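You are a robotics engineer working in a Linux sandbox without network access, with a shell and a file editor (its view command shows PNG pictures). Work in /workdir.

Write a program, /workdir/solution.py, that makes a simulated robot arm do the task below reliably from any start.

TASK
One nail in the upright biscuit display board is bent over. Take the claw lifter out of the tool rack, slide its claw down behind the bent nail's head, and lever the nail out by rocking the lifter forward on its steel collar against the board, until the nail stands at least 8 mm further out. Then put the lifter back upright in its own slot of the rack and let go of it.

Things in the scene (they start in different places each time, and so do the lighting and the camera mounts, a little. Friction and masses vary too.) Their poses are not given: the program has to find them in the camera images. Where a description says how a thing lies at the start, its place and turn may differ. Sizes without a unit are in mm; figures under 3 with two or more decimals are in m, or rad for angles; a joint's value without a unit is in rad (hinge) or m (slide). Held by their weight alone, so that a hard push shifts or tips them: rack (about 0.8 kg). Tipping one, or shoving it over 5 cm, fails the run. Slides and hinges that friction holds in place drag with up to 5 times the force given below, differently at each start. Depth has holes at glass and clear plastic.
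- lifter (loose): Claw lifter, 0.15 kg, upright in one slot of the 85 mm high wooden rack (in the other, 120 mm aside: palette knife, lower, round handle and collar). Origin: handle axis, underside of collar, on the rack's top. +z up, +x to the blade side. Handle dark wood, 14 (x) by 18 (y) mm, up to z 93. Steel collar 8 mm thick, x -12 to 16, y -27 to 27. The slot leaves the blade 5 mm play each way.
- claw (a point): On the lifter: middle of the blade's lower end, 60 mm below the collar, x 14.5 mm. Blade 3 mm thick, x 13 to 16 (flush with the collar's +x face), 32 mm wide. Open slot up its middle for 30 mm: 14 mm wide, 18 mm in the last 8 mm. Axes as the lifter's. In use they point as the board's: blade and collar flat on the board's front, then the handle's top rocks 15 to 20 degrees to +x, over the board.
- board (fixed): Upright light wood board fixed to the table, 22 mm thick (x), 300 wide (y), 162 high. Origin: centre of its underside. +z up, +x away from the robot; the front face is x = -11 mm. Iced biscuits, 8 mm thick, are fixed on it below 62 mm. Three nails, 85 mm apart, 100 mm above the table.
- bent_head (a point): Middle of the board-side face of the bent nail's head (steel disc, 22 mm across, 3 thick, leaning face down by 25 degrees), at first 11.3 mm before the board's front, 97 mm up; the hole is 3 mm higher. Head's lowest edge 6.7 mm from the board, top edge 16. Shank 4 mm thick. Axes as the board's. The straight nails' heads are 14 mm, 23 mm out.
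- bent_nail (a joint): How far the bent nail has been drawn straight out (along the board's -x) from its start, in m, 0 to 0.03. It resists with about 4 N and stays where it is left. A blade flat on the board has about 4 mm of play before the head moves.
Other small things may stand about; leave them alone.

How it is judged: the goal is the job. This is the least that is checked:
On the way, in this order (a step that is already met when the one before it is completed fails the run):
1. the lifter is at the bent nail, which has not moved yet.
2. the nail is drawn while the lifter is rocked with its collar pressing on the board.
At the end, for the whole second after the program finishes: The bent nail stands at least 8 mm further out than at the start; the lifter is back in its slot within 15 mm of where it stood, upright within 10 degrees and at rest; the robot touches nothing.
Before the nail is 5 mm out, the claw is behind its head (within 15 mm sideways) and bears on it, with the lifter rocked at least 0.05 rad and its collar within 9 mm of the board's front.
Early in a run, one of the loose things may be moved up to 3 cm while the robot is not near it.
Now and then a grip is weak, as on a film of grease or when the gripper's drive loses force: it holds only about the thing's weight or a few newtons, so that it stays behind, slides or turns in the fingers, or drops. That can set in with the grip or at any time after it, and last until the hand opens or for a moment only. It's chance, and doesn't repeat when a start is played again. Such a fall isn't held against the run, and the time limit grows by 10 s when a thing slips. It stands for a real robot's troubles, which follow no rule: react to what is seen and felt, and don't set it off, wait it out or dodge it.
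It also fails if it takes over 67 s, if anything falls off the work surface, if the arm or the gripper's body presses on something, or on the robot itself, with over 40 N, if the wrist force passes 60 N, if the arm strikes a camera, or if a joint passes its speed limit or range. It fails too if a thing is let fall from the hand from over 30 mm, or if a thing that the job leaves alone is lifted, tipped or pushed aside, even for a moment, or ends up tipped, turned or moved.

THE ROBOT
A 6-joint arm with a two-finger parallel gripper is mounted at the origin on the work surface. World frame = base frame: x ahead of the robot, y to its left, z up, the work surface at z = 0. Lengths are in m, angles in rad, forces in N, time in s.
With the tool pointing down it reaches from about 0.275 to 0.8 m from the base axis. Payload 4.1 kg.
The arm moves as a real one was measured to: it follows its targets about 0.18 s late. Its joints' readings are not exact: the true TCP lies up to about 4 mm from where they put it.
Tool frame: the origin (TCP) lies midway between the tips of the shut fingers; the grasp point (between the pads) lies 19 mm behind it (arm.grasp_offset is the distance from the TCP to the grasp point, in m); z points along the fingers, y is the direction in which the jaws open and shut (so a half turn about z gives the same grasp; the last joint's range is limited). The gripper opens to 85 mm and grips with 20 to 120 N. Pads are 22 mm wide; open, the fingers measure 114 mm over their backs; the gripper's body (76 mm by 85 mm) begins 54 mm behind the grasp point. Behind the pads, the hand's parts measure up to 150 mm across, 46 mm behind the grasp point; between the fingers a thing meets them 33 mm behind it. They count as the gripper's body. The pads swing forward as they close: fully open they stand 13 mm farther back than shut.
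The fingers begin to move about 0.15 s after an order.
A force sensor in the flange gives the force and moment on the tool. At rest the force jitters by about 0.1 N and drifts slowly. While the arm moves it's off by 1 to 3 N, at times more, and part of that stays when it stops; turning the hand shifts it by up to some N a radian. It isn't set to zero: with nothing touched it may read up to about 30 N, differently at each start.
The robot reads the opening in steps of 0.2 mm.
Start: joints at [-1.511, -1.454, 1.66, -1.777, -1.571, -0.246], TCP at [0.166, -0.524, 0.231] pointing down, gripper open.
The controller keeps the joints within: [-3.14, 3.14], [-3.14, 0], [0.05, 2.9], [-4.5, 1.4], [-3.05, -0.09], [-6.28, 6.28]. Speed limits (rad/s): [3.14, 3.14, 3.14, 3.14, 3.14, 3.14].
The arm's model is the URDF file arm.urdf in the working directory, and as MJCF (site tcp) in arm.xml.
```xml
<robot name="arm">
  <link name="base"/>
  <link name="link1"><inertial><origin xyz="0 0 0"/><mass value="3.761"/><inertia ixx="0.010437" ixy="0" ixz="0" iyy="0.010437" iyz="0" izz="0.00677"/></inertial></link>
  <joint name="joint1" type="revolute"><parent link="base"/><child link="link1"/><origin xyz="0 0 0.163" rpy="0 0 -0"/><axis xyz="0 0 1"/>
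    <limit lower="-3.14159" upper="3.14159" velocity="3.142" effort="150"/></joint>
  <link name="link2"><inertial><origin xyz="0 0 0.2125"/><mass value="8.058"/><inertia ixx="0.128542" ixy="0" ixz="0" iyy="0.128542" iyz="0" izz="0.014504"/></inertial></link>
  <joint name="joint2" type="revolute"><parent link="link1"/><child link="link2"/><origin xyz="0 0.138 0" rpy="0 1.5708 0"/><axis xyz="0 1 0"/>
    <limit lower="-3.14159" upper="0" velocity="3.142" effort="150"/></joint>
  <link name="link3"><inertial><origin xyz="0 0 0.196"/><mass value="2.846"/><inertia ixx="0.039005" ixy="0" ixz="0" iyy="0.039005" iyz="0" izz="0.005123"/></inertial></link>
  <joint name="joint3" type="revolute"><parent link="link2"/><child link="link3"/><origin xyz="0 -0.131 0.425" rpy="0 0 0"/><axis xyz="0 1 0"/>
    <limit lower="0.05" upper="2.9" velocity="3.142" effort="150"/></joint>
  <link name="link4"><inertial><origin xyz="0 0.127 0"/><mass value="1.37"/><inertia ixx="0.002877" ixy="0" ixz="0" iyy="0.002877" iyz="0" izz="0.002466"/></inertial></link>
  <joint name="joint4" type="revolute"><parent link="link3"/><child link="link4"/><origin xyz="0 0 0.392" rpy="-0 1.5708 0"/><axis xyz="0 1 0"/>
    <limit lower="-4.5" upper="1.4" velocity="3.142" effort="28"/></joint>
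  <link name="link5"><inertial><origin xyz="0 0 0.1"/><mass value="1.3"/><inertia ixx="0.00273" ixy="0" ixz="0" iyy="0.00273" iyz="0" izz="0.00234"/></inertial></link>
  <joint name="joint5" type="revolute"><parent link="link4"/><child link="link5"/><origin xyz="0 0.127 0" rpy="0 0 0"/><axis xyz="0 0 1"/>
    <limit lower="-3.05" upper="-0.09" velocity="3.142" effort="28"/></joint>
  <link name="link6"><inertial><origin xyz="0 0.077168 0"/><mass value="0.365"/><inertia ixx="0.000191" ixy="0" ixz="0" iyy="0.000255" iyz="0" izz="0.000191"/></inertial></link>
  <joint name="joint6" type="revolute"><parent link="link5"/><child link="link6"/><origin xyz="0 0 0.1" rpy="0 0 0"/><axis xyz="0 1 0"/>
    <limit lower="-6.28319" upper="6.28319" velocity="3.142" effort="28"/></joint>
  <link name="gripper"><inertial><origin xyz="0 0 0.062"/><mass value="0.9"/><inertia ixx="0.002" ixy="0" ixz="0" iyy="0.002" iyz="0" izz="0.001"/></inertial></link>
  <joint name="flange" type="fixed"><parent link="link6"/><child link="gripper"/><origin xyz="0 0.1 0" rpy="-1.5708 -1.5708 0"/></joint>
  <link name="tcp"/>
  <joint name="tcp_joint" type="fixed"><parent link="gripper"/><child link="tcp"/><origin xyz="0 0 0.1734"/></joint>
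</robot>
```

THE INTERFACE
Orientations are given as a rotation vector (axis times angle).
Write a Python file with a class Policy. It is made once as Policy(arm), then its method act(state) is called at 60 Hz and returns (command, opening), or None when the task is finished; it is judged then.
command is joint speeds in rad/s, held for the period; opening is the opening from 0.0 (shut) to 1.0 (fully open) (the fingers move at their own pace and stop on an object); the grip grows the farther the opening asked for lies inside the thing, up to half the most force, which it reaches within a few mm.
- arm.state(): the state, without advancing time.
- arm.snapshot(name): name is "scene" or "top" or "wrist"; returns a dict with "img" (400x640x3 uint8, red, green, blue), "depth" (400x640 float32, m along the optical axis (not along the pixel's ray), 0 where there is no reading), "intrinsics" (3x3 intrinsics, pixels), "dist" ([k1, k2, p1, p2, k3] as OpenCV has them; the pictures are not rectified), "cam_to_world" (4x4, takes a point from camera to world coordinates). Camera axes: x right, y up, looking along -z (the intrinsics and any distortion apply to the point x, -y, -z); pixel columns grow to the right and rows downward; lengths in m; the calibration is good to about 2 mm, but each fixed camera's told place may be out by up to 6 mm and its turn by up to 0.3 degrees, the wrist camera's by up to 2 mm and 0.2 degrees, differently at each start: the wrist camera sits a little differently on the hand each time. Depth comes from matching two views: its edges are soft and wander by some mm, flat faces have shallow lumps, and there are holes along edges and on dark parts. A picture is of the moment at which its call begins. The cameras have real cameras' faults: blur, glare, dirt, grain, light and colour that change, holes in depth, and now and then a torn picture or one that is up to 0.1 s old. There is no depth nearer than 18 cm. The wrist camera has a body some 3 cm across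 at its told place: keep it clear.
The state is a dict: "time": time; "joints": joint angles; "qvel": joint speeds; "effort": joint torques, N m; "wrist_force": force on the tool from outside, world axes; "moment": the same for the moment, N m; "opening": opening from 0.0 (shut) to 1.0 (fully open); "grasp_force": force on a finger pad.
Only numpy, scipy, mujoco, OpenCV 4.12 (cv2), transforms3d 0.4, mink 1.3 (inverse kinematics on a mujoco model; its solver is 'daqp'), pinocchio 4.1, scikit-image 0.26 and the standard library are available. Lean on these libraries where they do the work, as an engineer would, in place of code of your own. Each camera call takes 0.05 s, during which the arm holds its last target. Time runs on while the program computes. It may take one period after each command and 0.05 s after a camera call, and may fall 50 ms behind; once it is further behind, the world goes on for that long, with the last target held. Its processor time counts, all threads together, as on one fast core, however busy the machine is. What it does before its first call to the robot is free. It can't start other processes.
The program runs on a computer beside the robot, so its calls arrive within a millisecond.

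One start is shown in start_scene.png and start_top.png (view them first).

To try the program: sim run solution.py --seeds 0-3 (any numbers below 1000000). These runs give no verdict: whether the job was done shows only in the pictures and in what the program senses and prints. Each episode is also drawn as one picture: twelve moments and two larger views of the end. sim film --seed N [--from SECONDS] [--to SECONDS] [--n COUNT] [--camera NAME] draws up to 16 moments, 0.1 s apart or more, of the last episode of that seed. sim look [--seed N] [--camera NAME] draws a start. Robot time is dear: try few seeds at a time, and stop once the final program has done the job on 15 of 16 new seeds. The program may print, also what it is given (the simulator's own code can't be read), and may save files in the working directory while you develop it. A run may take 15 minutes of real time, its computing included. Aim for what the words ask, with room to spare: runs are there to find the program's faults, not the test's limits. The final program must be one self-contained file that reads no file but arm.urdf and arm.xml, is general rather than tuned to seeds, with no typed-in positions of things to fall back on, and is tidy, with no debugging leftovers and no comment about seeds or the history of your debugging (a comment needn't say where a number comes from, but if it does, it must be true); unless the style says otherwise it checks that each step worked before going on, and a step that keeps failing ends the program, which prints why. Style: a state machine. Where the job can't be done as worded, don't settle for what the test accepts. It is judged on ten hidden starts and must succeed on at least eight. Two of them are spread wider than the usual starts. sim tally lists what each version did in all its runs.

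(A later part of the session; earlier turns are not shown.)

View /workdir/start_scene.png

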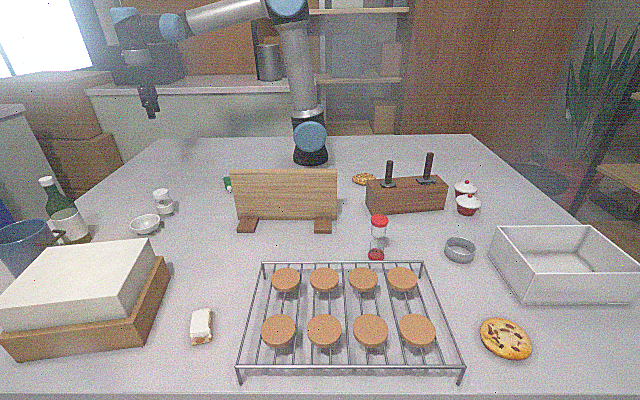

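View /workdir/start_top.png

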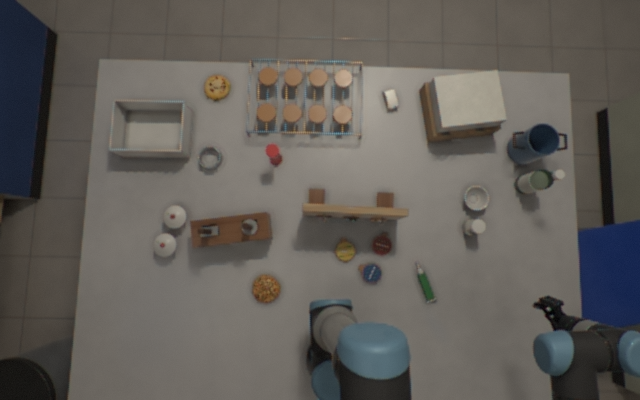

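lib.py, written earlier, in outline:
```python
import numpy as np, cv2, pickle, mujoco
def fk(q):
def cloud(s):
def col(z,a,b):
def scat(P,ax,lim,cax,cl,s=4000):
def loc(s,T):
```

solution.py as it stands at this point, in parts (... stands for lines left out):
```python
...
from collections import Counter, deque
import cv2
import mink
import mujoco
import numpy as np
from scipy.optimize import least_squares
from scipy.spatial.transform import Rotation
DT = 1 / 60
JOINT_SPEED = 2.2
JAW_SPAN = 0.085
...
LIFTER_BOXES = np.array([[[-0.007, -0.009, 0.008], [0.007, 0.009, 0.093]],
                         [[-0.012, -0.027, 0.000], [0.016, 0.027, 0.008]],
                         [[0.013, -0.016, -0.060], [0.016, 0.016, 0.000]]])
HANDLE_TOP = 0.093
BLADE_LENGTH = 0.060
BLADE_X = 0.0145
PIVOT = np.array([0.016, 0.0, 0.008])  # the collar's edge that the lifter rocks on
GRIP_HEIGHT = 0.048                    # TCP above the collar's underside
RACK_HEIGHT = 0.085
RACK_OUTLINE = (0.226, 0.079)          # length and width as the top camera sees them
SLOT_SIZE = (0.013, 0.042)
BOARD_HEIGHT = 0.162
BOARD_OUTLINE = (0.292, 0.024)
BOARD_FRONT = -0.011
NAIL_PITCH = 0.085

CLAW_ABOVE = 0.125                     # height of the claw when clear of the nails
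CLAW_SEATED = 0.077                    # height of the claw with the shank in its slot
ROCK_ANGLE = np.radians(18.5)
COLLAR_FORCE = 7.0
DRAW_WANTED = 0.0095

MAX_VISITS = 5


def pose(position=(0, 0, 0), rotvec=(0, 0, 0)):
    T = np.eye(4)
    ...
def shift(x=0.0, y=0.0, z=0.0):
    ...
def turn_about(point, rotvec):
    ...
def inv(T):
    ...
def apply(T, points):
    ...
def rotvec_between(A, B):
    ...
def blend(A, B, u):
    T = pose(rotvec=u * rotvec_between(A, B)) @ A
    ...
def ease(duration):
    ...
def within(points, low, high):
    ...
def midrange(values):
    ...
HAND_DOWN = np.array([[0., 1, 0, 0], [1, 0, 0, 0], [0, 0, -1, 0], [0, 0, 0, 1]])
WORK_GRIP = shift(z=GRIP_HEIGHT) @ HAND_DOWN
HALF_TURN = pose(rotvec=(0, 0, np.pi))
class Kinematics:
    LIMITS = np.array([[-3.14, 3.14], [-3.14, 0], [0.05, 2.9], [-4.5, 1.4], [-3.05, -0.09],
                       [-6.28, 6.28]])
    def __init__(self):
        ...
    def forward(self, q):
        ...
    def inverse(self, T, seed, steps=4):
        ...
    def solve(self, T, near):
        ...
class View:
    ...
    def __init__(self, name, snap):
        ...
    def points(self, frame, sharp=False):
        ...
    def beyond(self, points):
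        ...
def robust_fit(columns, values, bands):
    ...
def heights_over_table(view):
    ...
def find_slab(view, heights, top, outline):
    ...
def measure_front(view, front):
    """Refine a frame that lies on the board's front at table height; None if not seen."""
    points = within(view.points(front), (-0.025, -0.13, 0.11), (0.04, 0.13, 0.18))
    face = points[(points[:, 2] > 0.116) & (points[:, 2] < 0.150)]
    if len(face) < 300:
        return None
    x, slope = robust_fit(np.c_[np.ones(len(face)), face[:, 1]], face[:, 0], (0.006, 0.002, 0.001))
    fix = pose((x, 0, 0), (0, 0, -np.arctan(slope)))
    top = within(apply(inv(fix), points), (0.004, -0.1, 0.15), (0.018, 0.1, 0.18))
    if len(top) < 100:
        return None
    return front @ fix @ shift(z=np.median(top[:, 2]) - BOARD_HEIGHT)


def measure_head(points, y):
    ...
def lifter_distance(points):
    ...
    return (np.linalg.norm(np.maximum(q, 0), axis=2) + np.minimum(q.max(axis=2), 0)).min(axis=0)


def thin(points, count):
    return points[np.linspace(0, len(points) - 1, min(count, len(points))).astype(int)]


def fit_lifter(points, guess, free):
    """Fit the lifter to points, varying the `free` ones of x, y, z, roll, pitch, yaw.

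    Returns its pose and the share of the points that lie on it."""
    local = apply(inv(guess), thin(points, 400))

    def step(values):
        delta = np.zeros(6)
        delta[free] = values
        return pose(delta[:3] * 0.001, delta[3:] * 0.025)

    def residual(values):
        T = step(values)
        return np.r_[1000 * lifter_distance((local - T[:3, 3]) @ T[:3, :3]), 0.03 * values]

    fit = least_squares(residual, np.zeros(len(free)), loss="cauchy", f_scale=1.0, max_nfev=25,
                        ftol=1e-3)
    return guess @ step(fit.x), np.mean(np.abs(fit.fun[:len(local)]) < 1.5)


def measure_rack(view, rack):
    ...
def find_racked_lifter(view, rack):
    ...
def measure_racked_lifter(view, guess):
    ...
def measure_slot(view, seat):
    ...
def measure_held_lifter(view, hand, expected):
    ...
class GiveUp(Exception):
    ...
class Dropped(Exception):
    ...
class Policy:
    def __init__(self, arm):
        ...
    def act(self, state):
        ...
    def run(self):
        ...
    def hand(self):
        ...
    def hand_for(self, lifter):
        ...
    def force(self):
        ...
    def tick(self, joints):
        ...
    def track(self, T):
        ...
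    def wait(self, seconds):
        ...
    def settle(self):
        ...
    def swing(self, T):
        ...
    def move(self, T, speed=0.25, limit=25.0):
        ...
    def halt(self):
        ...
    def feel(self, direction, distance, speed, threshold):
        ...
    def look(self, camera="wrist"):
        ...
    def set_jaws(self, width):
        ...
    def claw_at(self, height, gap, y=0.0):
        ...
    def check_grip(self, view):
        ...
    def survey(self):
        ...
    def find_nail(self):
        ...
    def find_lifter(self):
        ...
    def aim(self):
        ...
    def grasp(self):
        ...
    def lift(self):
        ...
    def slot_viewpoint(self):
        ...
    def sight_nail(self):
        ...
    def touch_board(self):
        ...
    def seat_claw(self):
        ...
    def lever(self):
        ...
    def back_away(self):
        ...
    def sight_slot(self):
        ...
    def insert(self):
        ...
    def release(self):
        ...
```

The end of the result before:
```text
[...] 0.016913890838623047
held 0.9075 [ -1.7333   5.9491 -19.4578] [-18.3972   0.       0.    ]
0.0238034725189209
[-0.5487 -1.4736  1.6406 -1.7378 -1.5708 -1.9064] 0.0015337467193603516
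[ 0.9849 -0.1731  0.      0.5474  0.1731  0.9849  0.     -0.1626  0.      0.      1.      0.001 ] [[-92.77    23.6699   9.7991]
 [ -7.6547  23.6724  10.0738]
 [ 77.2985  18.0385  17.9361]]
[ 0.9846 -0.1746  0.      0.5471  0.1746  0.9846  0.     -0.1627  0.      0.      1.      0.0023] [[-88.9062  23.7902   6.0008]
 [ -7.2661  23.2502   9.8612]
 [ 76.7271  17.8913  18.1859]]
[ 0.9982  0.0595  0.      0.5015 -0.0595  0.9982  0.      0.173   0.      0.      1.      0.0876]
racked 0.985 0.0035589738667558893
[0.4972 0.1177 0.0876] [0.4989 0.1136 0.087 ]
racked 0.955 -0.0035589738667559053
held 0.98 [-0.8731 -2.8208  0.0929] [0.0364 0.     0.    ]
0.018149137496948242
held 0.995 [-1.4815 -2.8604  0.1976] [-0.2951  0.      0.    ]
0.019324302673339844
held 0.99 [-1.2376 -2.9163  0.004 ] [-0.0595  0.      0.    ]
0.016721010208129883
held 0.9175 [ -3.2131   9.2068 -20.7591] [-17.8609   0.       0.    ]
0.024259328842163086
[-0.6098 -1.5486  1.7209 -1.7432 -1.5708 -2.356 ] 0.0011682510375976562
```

```bash
cd /workdir; python3 - <<'E'
s=open('solution.py').read()
s=s.replace('''def fit_lifter(points''','''def voxels(points, size=0.002):
    """One point per cell, so that faces seen at a slant count as much as the others."""
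    cells = np.floor(points / size).astype(np.int64) @ [1 << 32, 1 << 16, 1]
    return points[np.unique(cells, return_index=True)[1]]


def fit_lifter(points''')
s=s.replace('''        return None
    fitted, share = fit_lifter(points, np.eye(4), [0, 1, 2, 3])
    if share < 0.85:''','''        return None
    points = voxels(points)
    fitted, share = fit_lifter(points, np.eye(4), [0, 1, 2, 3])
    if share < 0.93:''')
open('solution.py','w').write(s)
E
cat > harness.py <<'E'

import pickle, os
_P=Policy
class _Arm:
    def __init__(s,arm,p): s.a=arm; s.p=p; s.grasp_offset=arm.grasp_offset
    def state(s): return s.a.state()
    def snapshot(s,n):
        r=s.a.snapshot(n); p=s.p
        p.pics.append(dict(r,name=n,st=p.state,vars={k:getattr(p,k,None) for k in ('front','rack','home','lifter','held','target')})); return r
class Policy(_P):
    def __init__(s,arm):
        s.pics=[]; s.log=[]; super().__init__(_Arm(arm,s))
    def act(s,st):
        r=super().act(st); s.log.append((st,s.target.copy()))
        if r is not None and 'sabotage' in globals(): r=sabotage(s,st,r)
        if r is None or (st['time']>66 and not hasattr(s,'saved')):
            s.saved=1; n='d/run_%d.pkl'%(abs(s.log[0][0]['wrist_force'][0])*1000); pickle.dump((s.log,s.pics),open(n,'wb')); print(n)
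        return r
E
cat > dev.sh <<'E'
(cat solution.py; echo; echo "np.set_printoptions(precision=4,suppress=True,legacy='1.25')"; cat harness.py $2) > dev.py; sim run dev.py --seeds $1
E
sh dev.sh 0-2
```

```text
seed 0: ran (31.25 s)
  peaks (forces smoothed over 0.04 s; joint_speed as a share of its limit): {'wrist_N': 10.91, 'joint_speed': 0.55}
  printed:
      0.0 s  survey
      0.7 s  find_nail
    [(-0.08338846376458033, 0.02346937494093882, 0.010594960351810345), (0.001451358173366168, 0.01808161697033349, 0.01706134028266062), (0.0856659915887042, 0.023554775820521283, 0.009218076575019121)]
      2.9 s  find_lifter
      4.6 s  aim
    racked 0.98 0.0027627106942759204
      5.8 s  grasp
      7.5 s  lift
    held 0.985 [-0.0037 -0.307  -0.2252] [0.4118 0.     0.    ]
      9.4 s  sight_nail
    held 0.9775 [ 0.0809  0.738  -0.0889] [0.3626 0.     0.    ]
    (-0.00039984482701161707, 0.01780922374565262, 0.017025853071952812) [-0.0002 -0.      0.0001]
     11.3 s  touch_board
    touch 0.001184951679110675
     13.8 s  seat_claw
     15.6 s  lever
     20.9 s  back_away
     21.8 s  sight_nail
    held 0.9825 [ 0.689  -0.2583 -0.1279] [0.4914 0.     0.    ]
    (0.0006659520267381282, 0.029006366855639874, 0.01714461073571551) [-0.0012  0.      0.    ]
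     22.8 s  sight_slot
    held 0.9725 [-0.4166 -0.362  -0.0595] [0.4101 0.     0.    ]
    slot 0.8366307
    seat [-0.0026  0.0018 -0.0003]
     25.4 s  insert
     28.2 s  release
    racked 0.9725 0.003150605393870794
    end [0.0002 0.0002 0.0003]
    done: the nail stands 10.9 mm further out, the lifter is in its slot
    d/run_5955.pkl
seed 1: ran (30.72 s)
  peaks (forces smoothed over 0.04 s; joint_speed as a share of its limit): {'wrist_N': 9.75, 'joint_speed': 0.6}
  printed:
      0.0 s  survey
      0.7 s  find_nail
    [(-0.08903960121529897, 0.023742454937998807, 0.005050746549238566), (-0.008144394633155774, 0.023553958332264566, 0.010240822132061738), (0.07722443766865085, 0.018144162216841352, 0.017180485057060685)]
      3.2 s  find_lifter
      4.9 s  aim
    racked 0.9775 0.003402729705169368
      6.0 s  grasp
      7.8 s  lift
    held 0.97 [-1.4047  0.1667 -0.1473] [0.1315 0.     0.    ]
      9.7 s  sight_nail
    held 0.9875 [ 0.0331  0.298  -0.0384] [0.0789 0.     0.    ]
    (0.0003980977832259477, 0.017936986520061562, 0.018060159758119646) [ 0.0004 -0.     -0.0001]
     11.2 s  touch_board
    touch 0.000798750439351548
     13.6 s  seat_claw
     15.4 s  lever
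     20.8 s  back_away
     21.6 s  sight_nail
    held 0.98 [-0.0387 -0.1161 -0.0896] [0.1818 0.     0.    ]
    (0.000365213175191185, 0.028560773211706424, 0.01720880231271841) [-0.0007  0.      0.    ]
     22.6 s  sight_slot
    held 0.9925 [ 0.208  -0.2311 -0.022 ] [0.1654 0.     0.    ]
    slot 0.8370573
    seat [-0.002  0.002 -0.   ]
     24.8 s  insert
     27.6 s  release
    racked 0.9875 0.003361853893221131
    end [-0.0001 -0.0001 -0.    ]
    done: the nail stands 10.4 mm further out, the lifter is in its slot
    d/run_1553.pkl
seed 2: ran (31.05 s)
  peaks (forces smoothed over 0.04 s; joint_speed as a share of its limit): {'wrist_N': 11.11, 'joint_speed': 0.56}
  printed:
      0.0 s  survey
      0.7 s  find_nail
    [(-0.08233989376735501, 0.01760936347727206, 0.017338632345546626), (0.0019512771955242732, 0.02379831997255454, 0.009402810114947778), (0.08782783854452622, 0.02373872403463335, 0.009915505513954759)]
      3.0 s  find_lifter
      4.7 s  aim
    racked 0.9775 0.003564752973094636
      5.8 s  grasp
      7.6 s  lift
    held 0.9846938775510204 [ 0.2626 -0.1508 -0.1058] [0.2699 0.     0.    ]
      9.5 s  sight_nail
    held 0.97 [-0.0896  0.5967 -0.0503] [0.3277 0.     0.    ]
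    (-0.00045613038272263214, 0.018018189124805444, 0.01603976361660366) [-0.0004  0.      0.0001]
     11.3 s  touch_board
    touch 0.00035142959618542546
     13.6 s  seat_claw
     15.5 s  lever
     20.8 s  back_away
     21.6 s  sight_nail
    held 0.98 [ 0.4092 -0.0452 -0.0865] [0.5717 0.     0.    ]
    (0.00046917941367991467, 0.03014400570482444, 0.016051051474012354) [-0.0003  0.      0.    ]
     22.7 s  sight_slot
    held 0.9925 [-0.3019 -0.4804 -0.1   ] [0.4746 0.     0.    ]
    slot 0.81000423
    seat [-0.0015  0.001  -0.0003]
     25.2 s  insert
     28.0 s  release
    racked 0.9825 0.003387706671331316
    end [0.0004 0.0007 0.0003]
    done: the nail stands 12.5 mm further out, the lifter is in its slot
    d/run_448.pkl
seed 0 drawn, picture: /workdir/pics/film_11_0.png
seed 1 drawn, picture: /workdir/pics/film_11_1.png
seed 2 drawn, picture: /workdir/pics/film_11_2.png
3 run
```

```bash
cd /workdir; cat > pl.py <<'E'
from lib import *
import sys
log,pics=pickle.load(open(f'd/run_{sys.argv[1]}.pkl','rb')); a,b=float(sys.argv[2]),float(sys.argv[3])
F=[p['vars']['front'] for p in pics if p['vars']['front'] is not None][-1]
log=[l for l in log if a<l[0]['time']<b]
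t=np.array([s['time'] for s,q in log]); g=lambda k:np.array([s[k] for s,q in log])
T=np.array([np.linalg.inv(F)@fk(s['joints']) for s,q in log]); piv=(T@[0,.016,.040,1])[:,:3]*1000
cv2.imwrite('m2.png',plot(t,[('F',(g('wrist_force')-g('wrist_force')[0])@F[:3,:3]),('M',(g('moment')-g('moment')[0])@F[:3,:3]),('pivx',np.clip(piv[:,0],-8,8)),('z',piv[:,2]),('ang',np.degrees(-T[:,0,2])),('op',g('opening')*85),('gf',g('grasp_force'))],h=170))
E
python3 pl.py 1553 11.5 22; sim film --seed 1 --from 14 --to 21.5 --n 8
```

View /workdir/pics/film_11_1.png

View /workdir/m2.png

```text
picture: /workdir/pics/part_0_1.png
```

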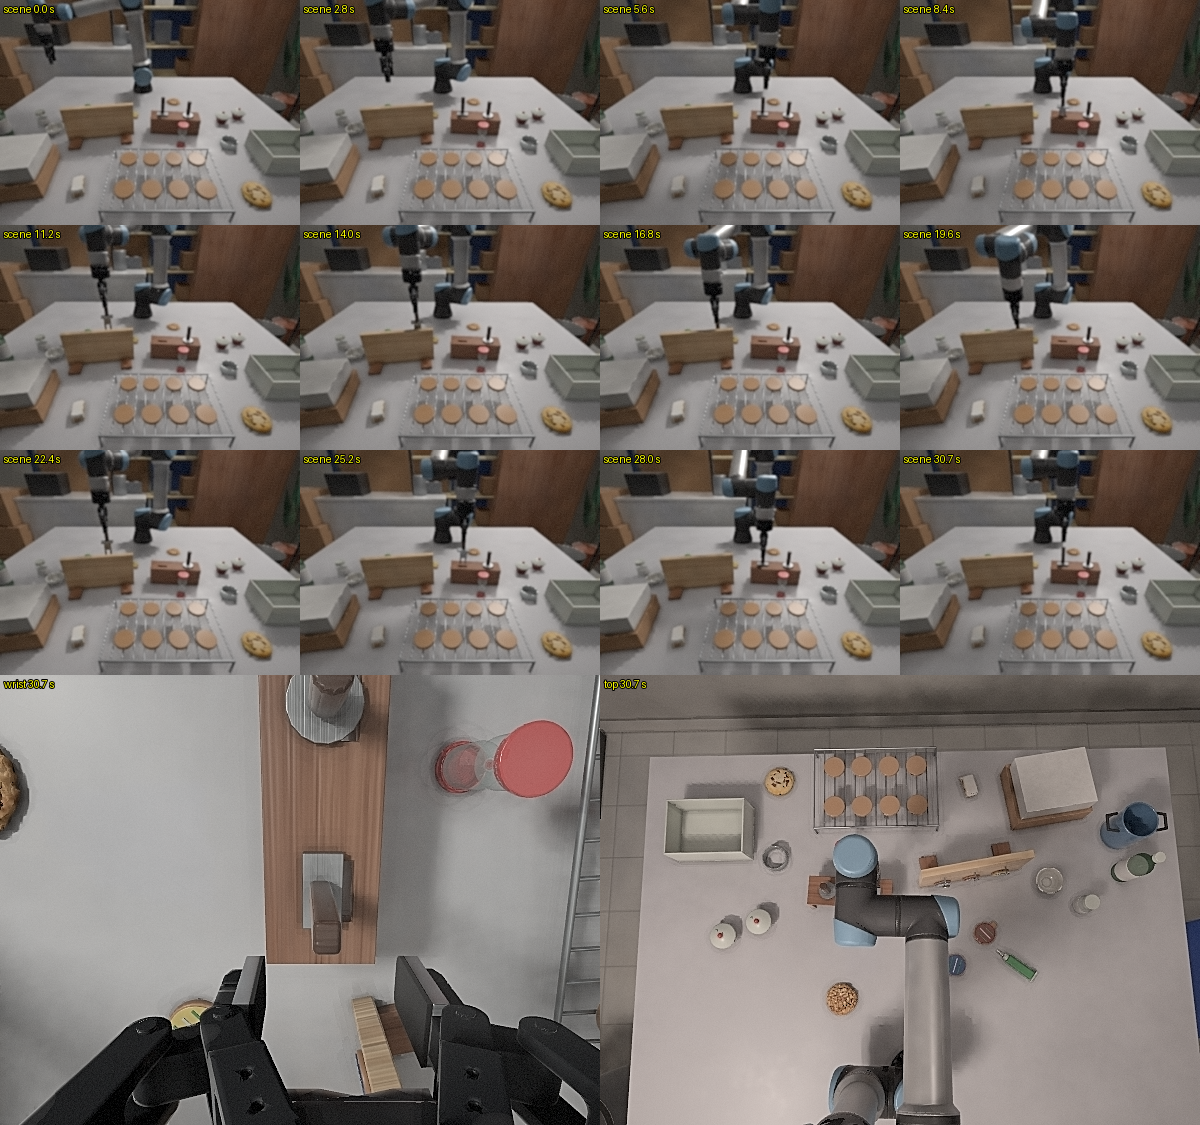

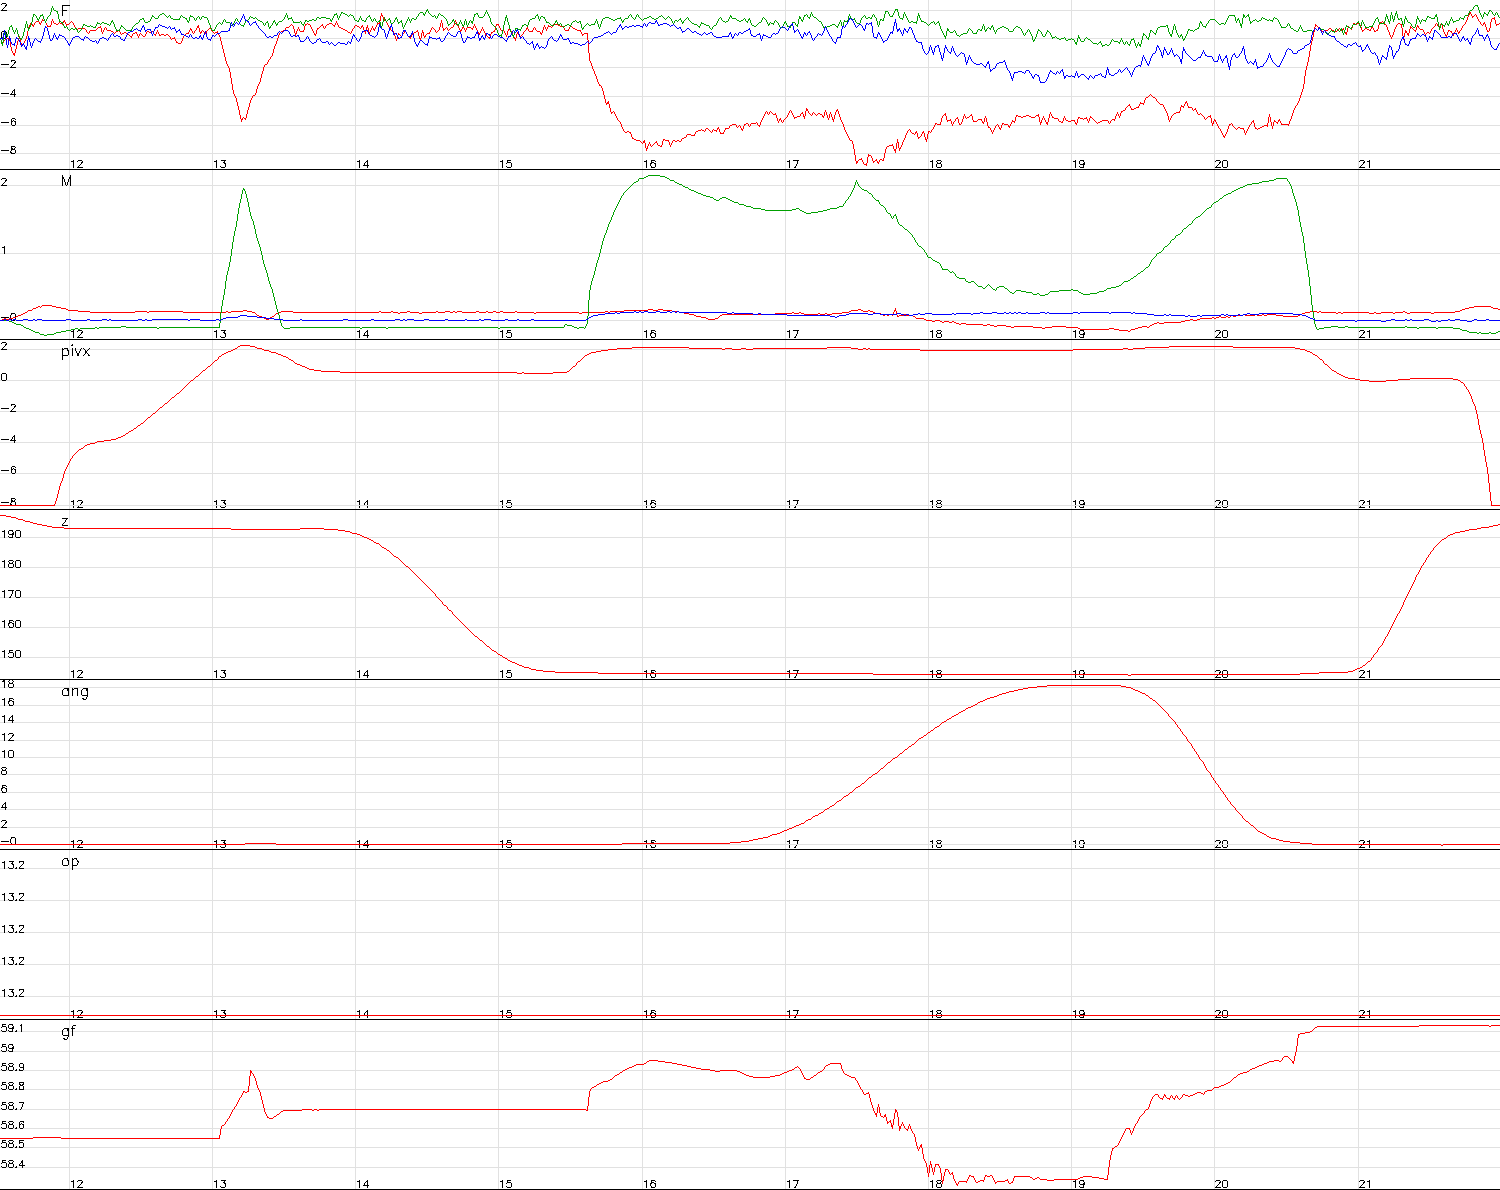

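```bash
cd /workdir; sed -i 's/np.radians(18.5)/np.radians(19.5)/' solution.py; cat > sab0.py <<'E'

def sabotage(s,st,r):
    if s.held is not None and s.front is not None and not hasattr(s,'peak'):
        L=inv(s.front)@s.kinematics.forward(st['joints'])@s.held
        if L[0,2]>np.sin(ROCK_ANGLE-.005):
            s.peak=1; v=View('wrist',s.arm.snapshot('wrist')); H=s.kinematics.forward(st['joints'])@s.held
            P=voxels(within(v.points(H,True),(-.016,-.04,.003),(.015,.04,.05)))
            T,sh=fit_lifter(P,np.eye(4),[0,1,2,3,4]); print('peak',sh,T[:3,3]*1000,np.degrees(rotvec_between(np.eye(4),T)))
    return r
E
sh dev.sh 3-10 sab0.py | grep -v -e '^    \[(' -e racked -e 'drawn, pic' | cut -c1-150
```

```text
seed 3: stopped at 11.15 s: the force at the wrist passed 60 N (11.15 s)
  peaks (forces smoothed over 0.04 s; joint_speed as a share of its limit): {'wrist_N': 61.3, 'joint_speed': 0.6}
  printed:
      0.0 s  survey
      0.7 s  find_nail
      3.2 s  find_lifter
      5.2 s  aim
      6.2 s  grasp
      8.0 s  lift
    held 0.985 [-0.3011  0.1981 -0.0986] [0.1628 0.     0.    ]
      9.9 s  sight_nail
seed 4: ran (30.08 s)
  peaks (forces smoothed over 0.04 s; joint_speed as a share of its limit): {'wrist_N': 10.45, 'joint_speed': 0.55}
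  printed:
      0.0 s  survey
      0.7 s  find_nail
      2.9 s  find_lifter
      4.5 s  aim
      5.6 s  grasp
      7.4 s  lift
    held 0.9725 [-0.2899 -0.1167 -0.1731] [0.1683 0.     0.    ]
      9.3 s  sight_nail
    held 0.975 [-0.1126  0.6854 -0.1013] [0.3129 0.     0.    ]
    (-0.00019854534933745876, 0.017620057292505237, 0.0169875143148248) [ 0.0004 -0.      0.    ]
     10.7 s  touch_board
    touch 0.0006858050075855158
     13.1 s  seat_claw
     14.9 s  lever
    peak 0.9801324503311258 [ 0.7035 -0.4781 -0.1202] [0.4185 0.8527 0.    ]
     20.3 s  back_away
     21.1 s  sight_nail
    held 0.9825 [ 0.4469 -0.2386 -0.0783] [0.3506 0.     0.    ]
    (0.0007476908119791572, 0.029561655485796118, 0.016760801155961867) [-0.0007 -0.      0.    ]
     22.1 s  sight_slot
    held 0.985 [-0.395  -0.7205  0.0056] [0.0569 0.     0.    ]
    slot 0.8767597
    seat [-0.0017  0.0017 -0.0002]
     24.2 s  insert
     27.0 s  release
    end [0.0006 0.0003 0.0003]
    done: the nail stands 11.7 mm further out, the lifter is in its slot
    d/run_13422.pkl
seed 5: ran (31.1 s)
  peaks (forces smoothed over 0.04 s; joint_speed as a share of its limit): {'wrist_N': 9.73, 'joint_speed': 0.58}
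  printed:
      0.0 s  survey
      0.7 s  find_nail
      3.0 s  find_lifter
      4.7 s  aim
      5.9 s  grasp
      7.7 s  lift
    held 0.985 [ 0.0379 -0.0503 -0.09  ] [0.2678 0.     0.    ]
      9.6 s  sight_nail
    held 0.9875 [ 0.1308  0.2277 -0.0185] [0.1931 0.     0.    ]
    (-0.0003803897493159713, 0.018069443950542566, 0.017531860588879726) [-0.0001  0.      0.0001]
     11.4 s  touch_board
    touch 0.0003524637983739072
     13.7 s  seat_claw
     15.5 s  lever
    peak 0.9827586206896551 [-0.0671 -0.1211 -0.2284] [0.8759 0.9703 0.    ]
     20.9 s  back_away
     21.7 s  sight_nail
    held 0.974937343358396 [ 0.4575  0.0567 -0.0195] [0.2021 0.     0.    ]
    (0.00017365154299381867, 0.030720293615024707, 0.01694090894051645) [-0.0005  0.     -0.    ]
     22.8 s  sight_slot
    held 0.9825 [-0.3455 -1.0409 -0.1304] [0.4426 0.     0.    ]
    slot 0.793423
    seat [-0.0018  0.0018 -0.0004]
     25.3 s  insert
     28.1 s  release
    end [0.0001 0.0003 0.0005]
    done: the nail stands 12.9 mm further out, the lifter is in its slot
    d/run_2390.pkl
seed 6: ran (31.72 s)
  peaks (forces smoothed over 0.04 s; joint_speed as a share of its limit): {'wrist_N': 15.18, 'joint_speed': 0.58}
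  printed:
      0.0 s  survey
      0.7 s  find_nail
      3.0 s  find_lifter
      5.0 s  aim
      6.1 s  grasp
      7.8 s  lift
    held 0.9597989949748744 [ 0.2032  0.3384 -0.3058] [0.4455 0.     0.    ]
      9.7 s  sight_nail
    held 0.9875 [ 0.0789 -0.0626 -0.068 ] [0.159 0.    0.   ]
    (-0.0014938275188043923, 0.017727710058305743, 0.016091847367443415) [-0.0009  0.      0.0002]
     11.6 s  touch_board
    touch 0.0012254571209875497
     14.1 s  seat_claw
     15.9 s  lever
    peak 0.976897689768977 [ 0.2271 -0.0496 -0.1082] [0.2343 1.2279 0.    ]
     21.3 s  back_away
     22.1 s  sight_nail
    held 0.985 [-0.2624  0.2139 -0.107 ] [0.2708 0.     0.    ]
    (0.0005284413661282095, 0.029368043015906956, 0.01609926586108873) [-0.0012  0.      0.    ]
     23.2 s  sight_slot
    held 0.9925 [ 0.0927 -0.7723 -0.0013] [0.0139 0.     0.    ]
    slot 0.82976305
    seat [-0.0022  0.0012 -0.0003]
     25.8 s  insert
     28.6 s  release
    end [0.0004 0.0003 0.0002]
    done: the nail stands 11.8 mm further out, the lifter is in its slot
    d/run_5643.pkl
seed 7: ran (31.33 s)
  peaks (forces smoothed over 0.04 s; joint_speed as a share of its limit): {'wrist_N': 11.61, 'joint_speed': 0.59}
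  printed:
      0.0 s  survey
      0.7 s  find_nail
      3.1 s  find_lifter
      4.9 s  aim
      6.0 s  grasp
      7.8 s  lift
    held 0.9775 [-0.3056 -0.4187 -0.205 ] [0.2403 0.     0.    ]
      9.7 s  sight_nail
    held 0.98 [-0.1518  0.8744 -0.2575] [0.8202 0.     0.    ]
    (-0.001235749269021515, 0.017599312014566434, 0.016586151611858668) [-0.0012  0.      0.0003]
     11.4 s  touch_board
    touch 0.0005092616350447191
     13.8 s  seat_claw
     15.7 s  lever
    peak 0.9736842105263158 [ 0.8266 -0.0612 -0.3604] [1.3461 0.4806 0.    ]
     21.0 s  back_away
     21.9 s  sight_nail
    held 0.98 [ 0.7597  0.032  -0.1094] [0.4344 0.     0.    ]
    (0.0008798875987543159, 0.029241644148007184, 0.016575807360553002) [-0.0005  0.      0.    ]
     22.9 s  sight_slot
    held 0.99 [ 0.0577 -0.4334 -0.138 ] [0.6793 0.     0.    ]
    slot 0.8483907
    seat [-0.0017  0.0017 -0.0001]
     25.4 s  insert
     28.3 s  release
    end [ 0.0001  0.0004 -0.    ]
    done: the nail stands 11.5 mm further out, the lifter is in its slot
    d/run_3147.pkl
seed 8: ran (31.32 s)
  peaks (forces smoothed over 0.04 s; joint_speed as a share of its limit): {'wrist_N': 9.74, 'joint_speed': 0.56}
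  printed:
      0.0 s  survey
      0.7 s  find_nail
      2.9 s  find_lifter
      4.8 s  aim
      5.9 s  grasp
      7.6 s  lift
    held 0.9575 [-0.4612 -0.3308 -0.1828] [0.0809 0.     0.    ]
      9.5 s  sight_nail
    held 0.9725 [-0.2054  0.634  -0.1677] [0.4039 0.     0.    ]
    (-0.001733243834368944, 0.017846886129299487, 0.017647654126914675) [-0.0009  0.      0.0001]
     11.4 s  touch_board
    touch 0.0007732428238434538
     13.7 s  seat_claw
     15.6 s  lever
    peak 0.9828178694158075 [ 0.2615 -0.426  -0.3289] [1.0822 0.1136 0.    ]
     21.0 s  back_away
     21.8 s  sight_nail
    held 0.995 [ 0.0646 -0.3712 -0.1208] [0.2001 0.     0.    ]
    (0.0005574320956397184, 0.029931297048811867, 0.017086288378814502) [-0.0009  0.      0.    ]
     22.8 s  sight_slot
    held 0.99 [-0.1631 -0.2225 -0.0916] [0.237 0.    0.   ]
    slot 0.8382837
    seat [-0.0015  0.0015  0.0002]
     25.4 s  insert
     28.2 s  release
    end [ 0.0007  0.0001 -0.0002]
    done: the nail stands 12.3 mm further out, the lifter is in its slot
    d/run_313.pkl
seed 9: stopped at 11.57 s: the force at the wrist passed 60 N (11.57 s)
  peaks (forces smoothed over 0.04 s; joint_speed as a share of its limit): {'wrist_N': 63.31, 'joint_speed': 0.6}
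  printed:
      0.0 s  survey
      0.7 s  find_nail
      3.2 s  find_lifter
      5.2 s  aim
      6.4 s  grasp
      8.2 s  lift
    held 0.985 [ 0.5301  0.0421 -0.2029] [0.3921 0.     0.    ]
     10.1 s  sight_nail
seed 10: ran (7.35 s)
  peaks (forces smoothed over 0.04 s; joint_speed as a share of its limit): {'wrist_N': 1.14, 'joint_speed': 0.55}
  printed:
      0.0 s  survey
      0.7 s  find_nail
      2.8 s  find_nail
      3.7 s  find_nail
      4.5 s  find_nail
      5.2 s  find_nail
    giving up: step 'find_nail' keeps failing
    d/run_3899.pkl
8 run
```

```bash
cd /workdir; ls -t pics | head -12; sim film --seed 9 --from 10.2 --to 11.6 --n 6 --camera top; python3 -c "
from lib import *
import solution as S
log,pics=pickle.load(open('d/run_3899.pkl','rb'))
rows=[]
for p in pics[1:3]:
  v=S.View('w',p); F=S.measure_front(v,p['vars']['front']); P=v.points(F); print([S.measure_head(P,y) for y in (-.085,0,.085)])
  rows.append(np.hstack([p['img'][...,::-1],col(cloud(p)[...,2],0,.2)]))
  rows.append(scat(S.within(P,(-.05,-.16,.08),(.01,.16,.12)),(1,0),(-.16,.16,-.045,.015),2,(.075,.125))[:,:1280])
cv2.imwrite('m.png',np.vstack(rows))"
```

View /workdir/m.png

```text
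film_19_10.png
film_19_9.png
film_19_8.png
film_19_7.png
film_19_6.png
film_19_5.png
film_19_4.png
film_19_3.png
part_0_1.png
film_11_2.png
film_11_1.png
film_11_0.png
picture: /workdir/pics/part_1_9.png
[(np.float64(-0.08378670068463312), np.float64(0.017700587026643566), np.float64(0.013996791993239749)), (np.float64(-0.0022879130354703393), np.float64(0.023653504980195566), np.float64(0.01023174084409909)), (np.float64(0.08309225091873498), np.float64(0.023597494721025503), np.float64(0.010848554458329954))]
[(np.float64(-0.08390764410176048), np.float64(0.017640135217276632), np.float64(0.01292645006207252)), (np.float64(-0.002242967120290206), np.float64(0.023661593777412854), np.float64(0.010688533598248949)), (np.float64(0.08309472874944815), np.float64(0.02386593501191382), np.float64(0.01173551060904185))]
```

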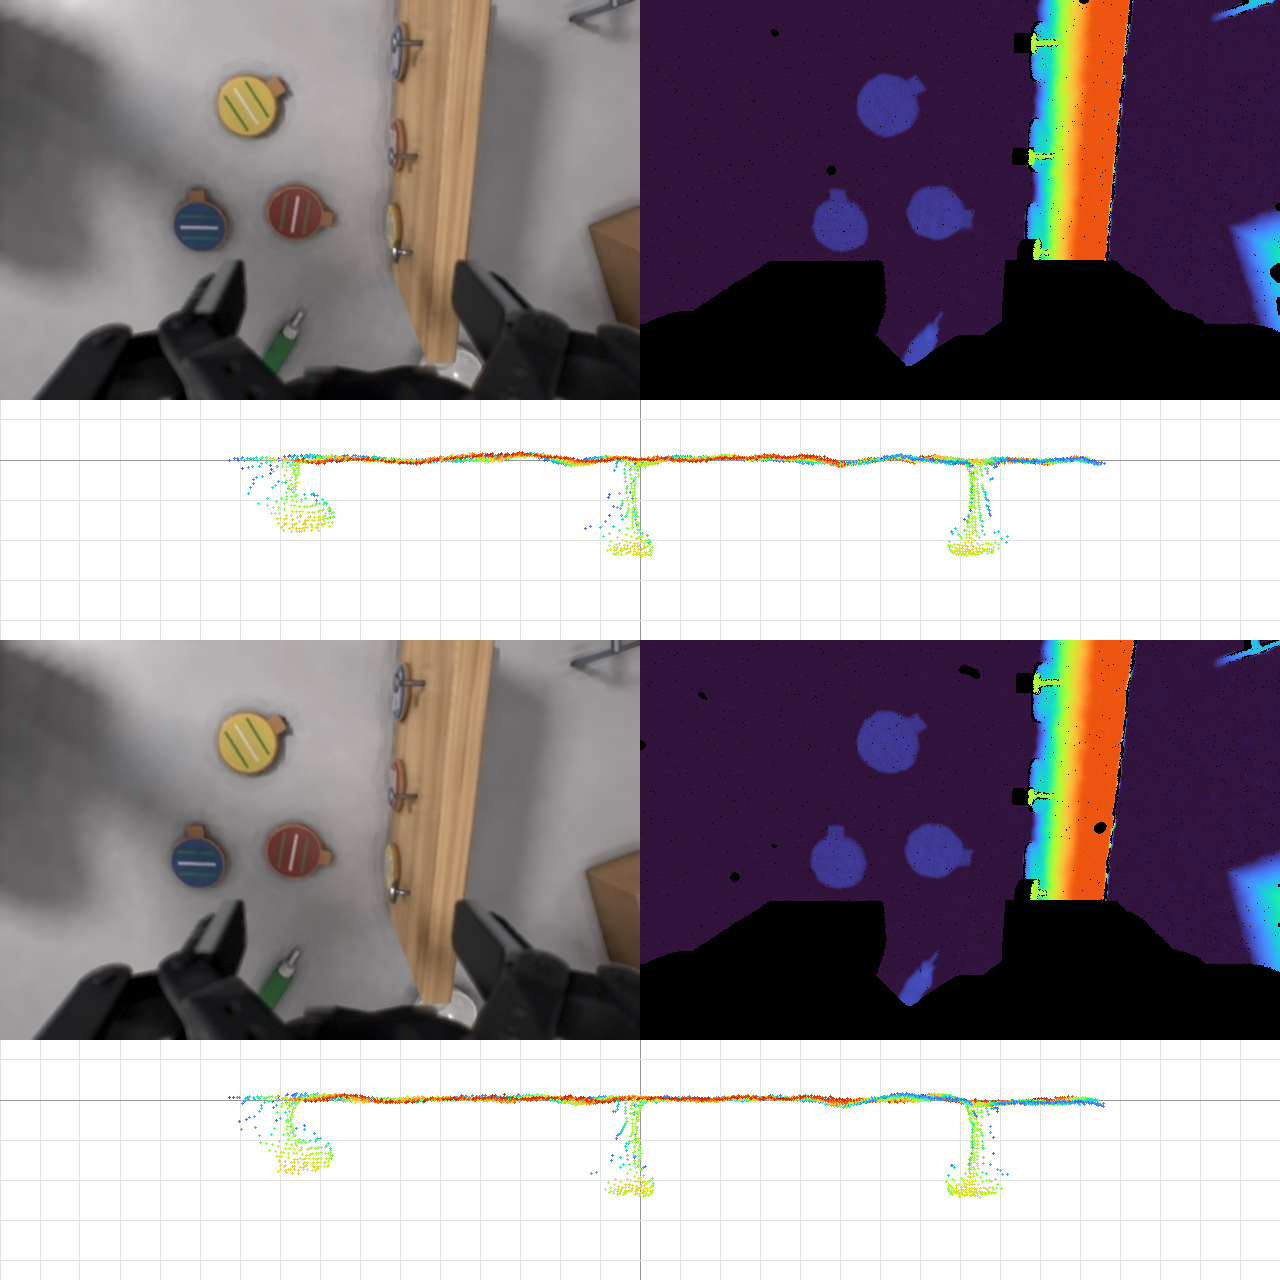

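View /workdir/pics/part_1_9.png

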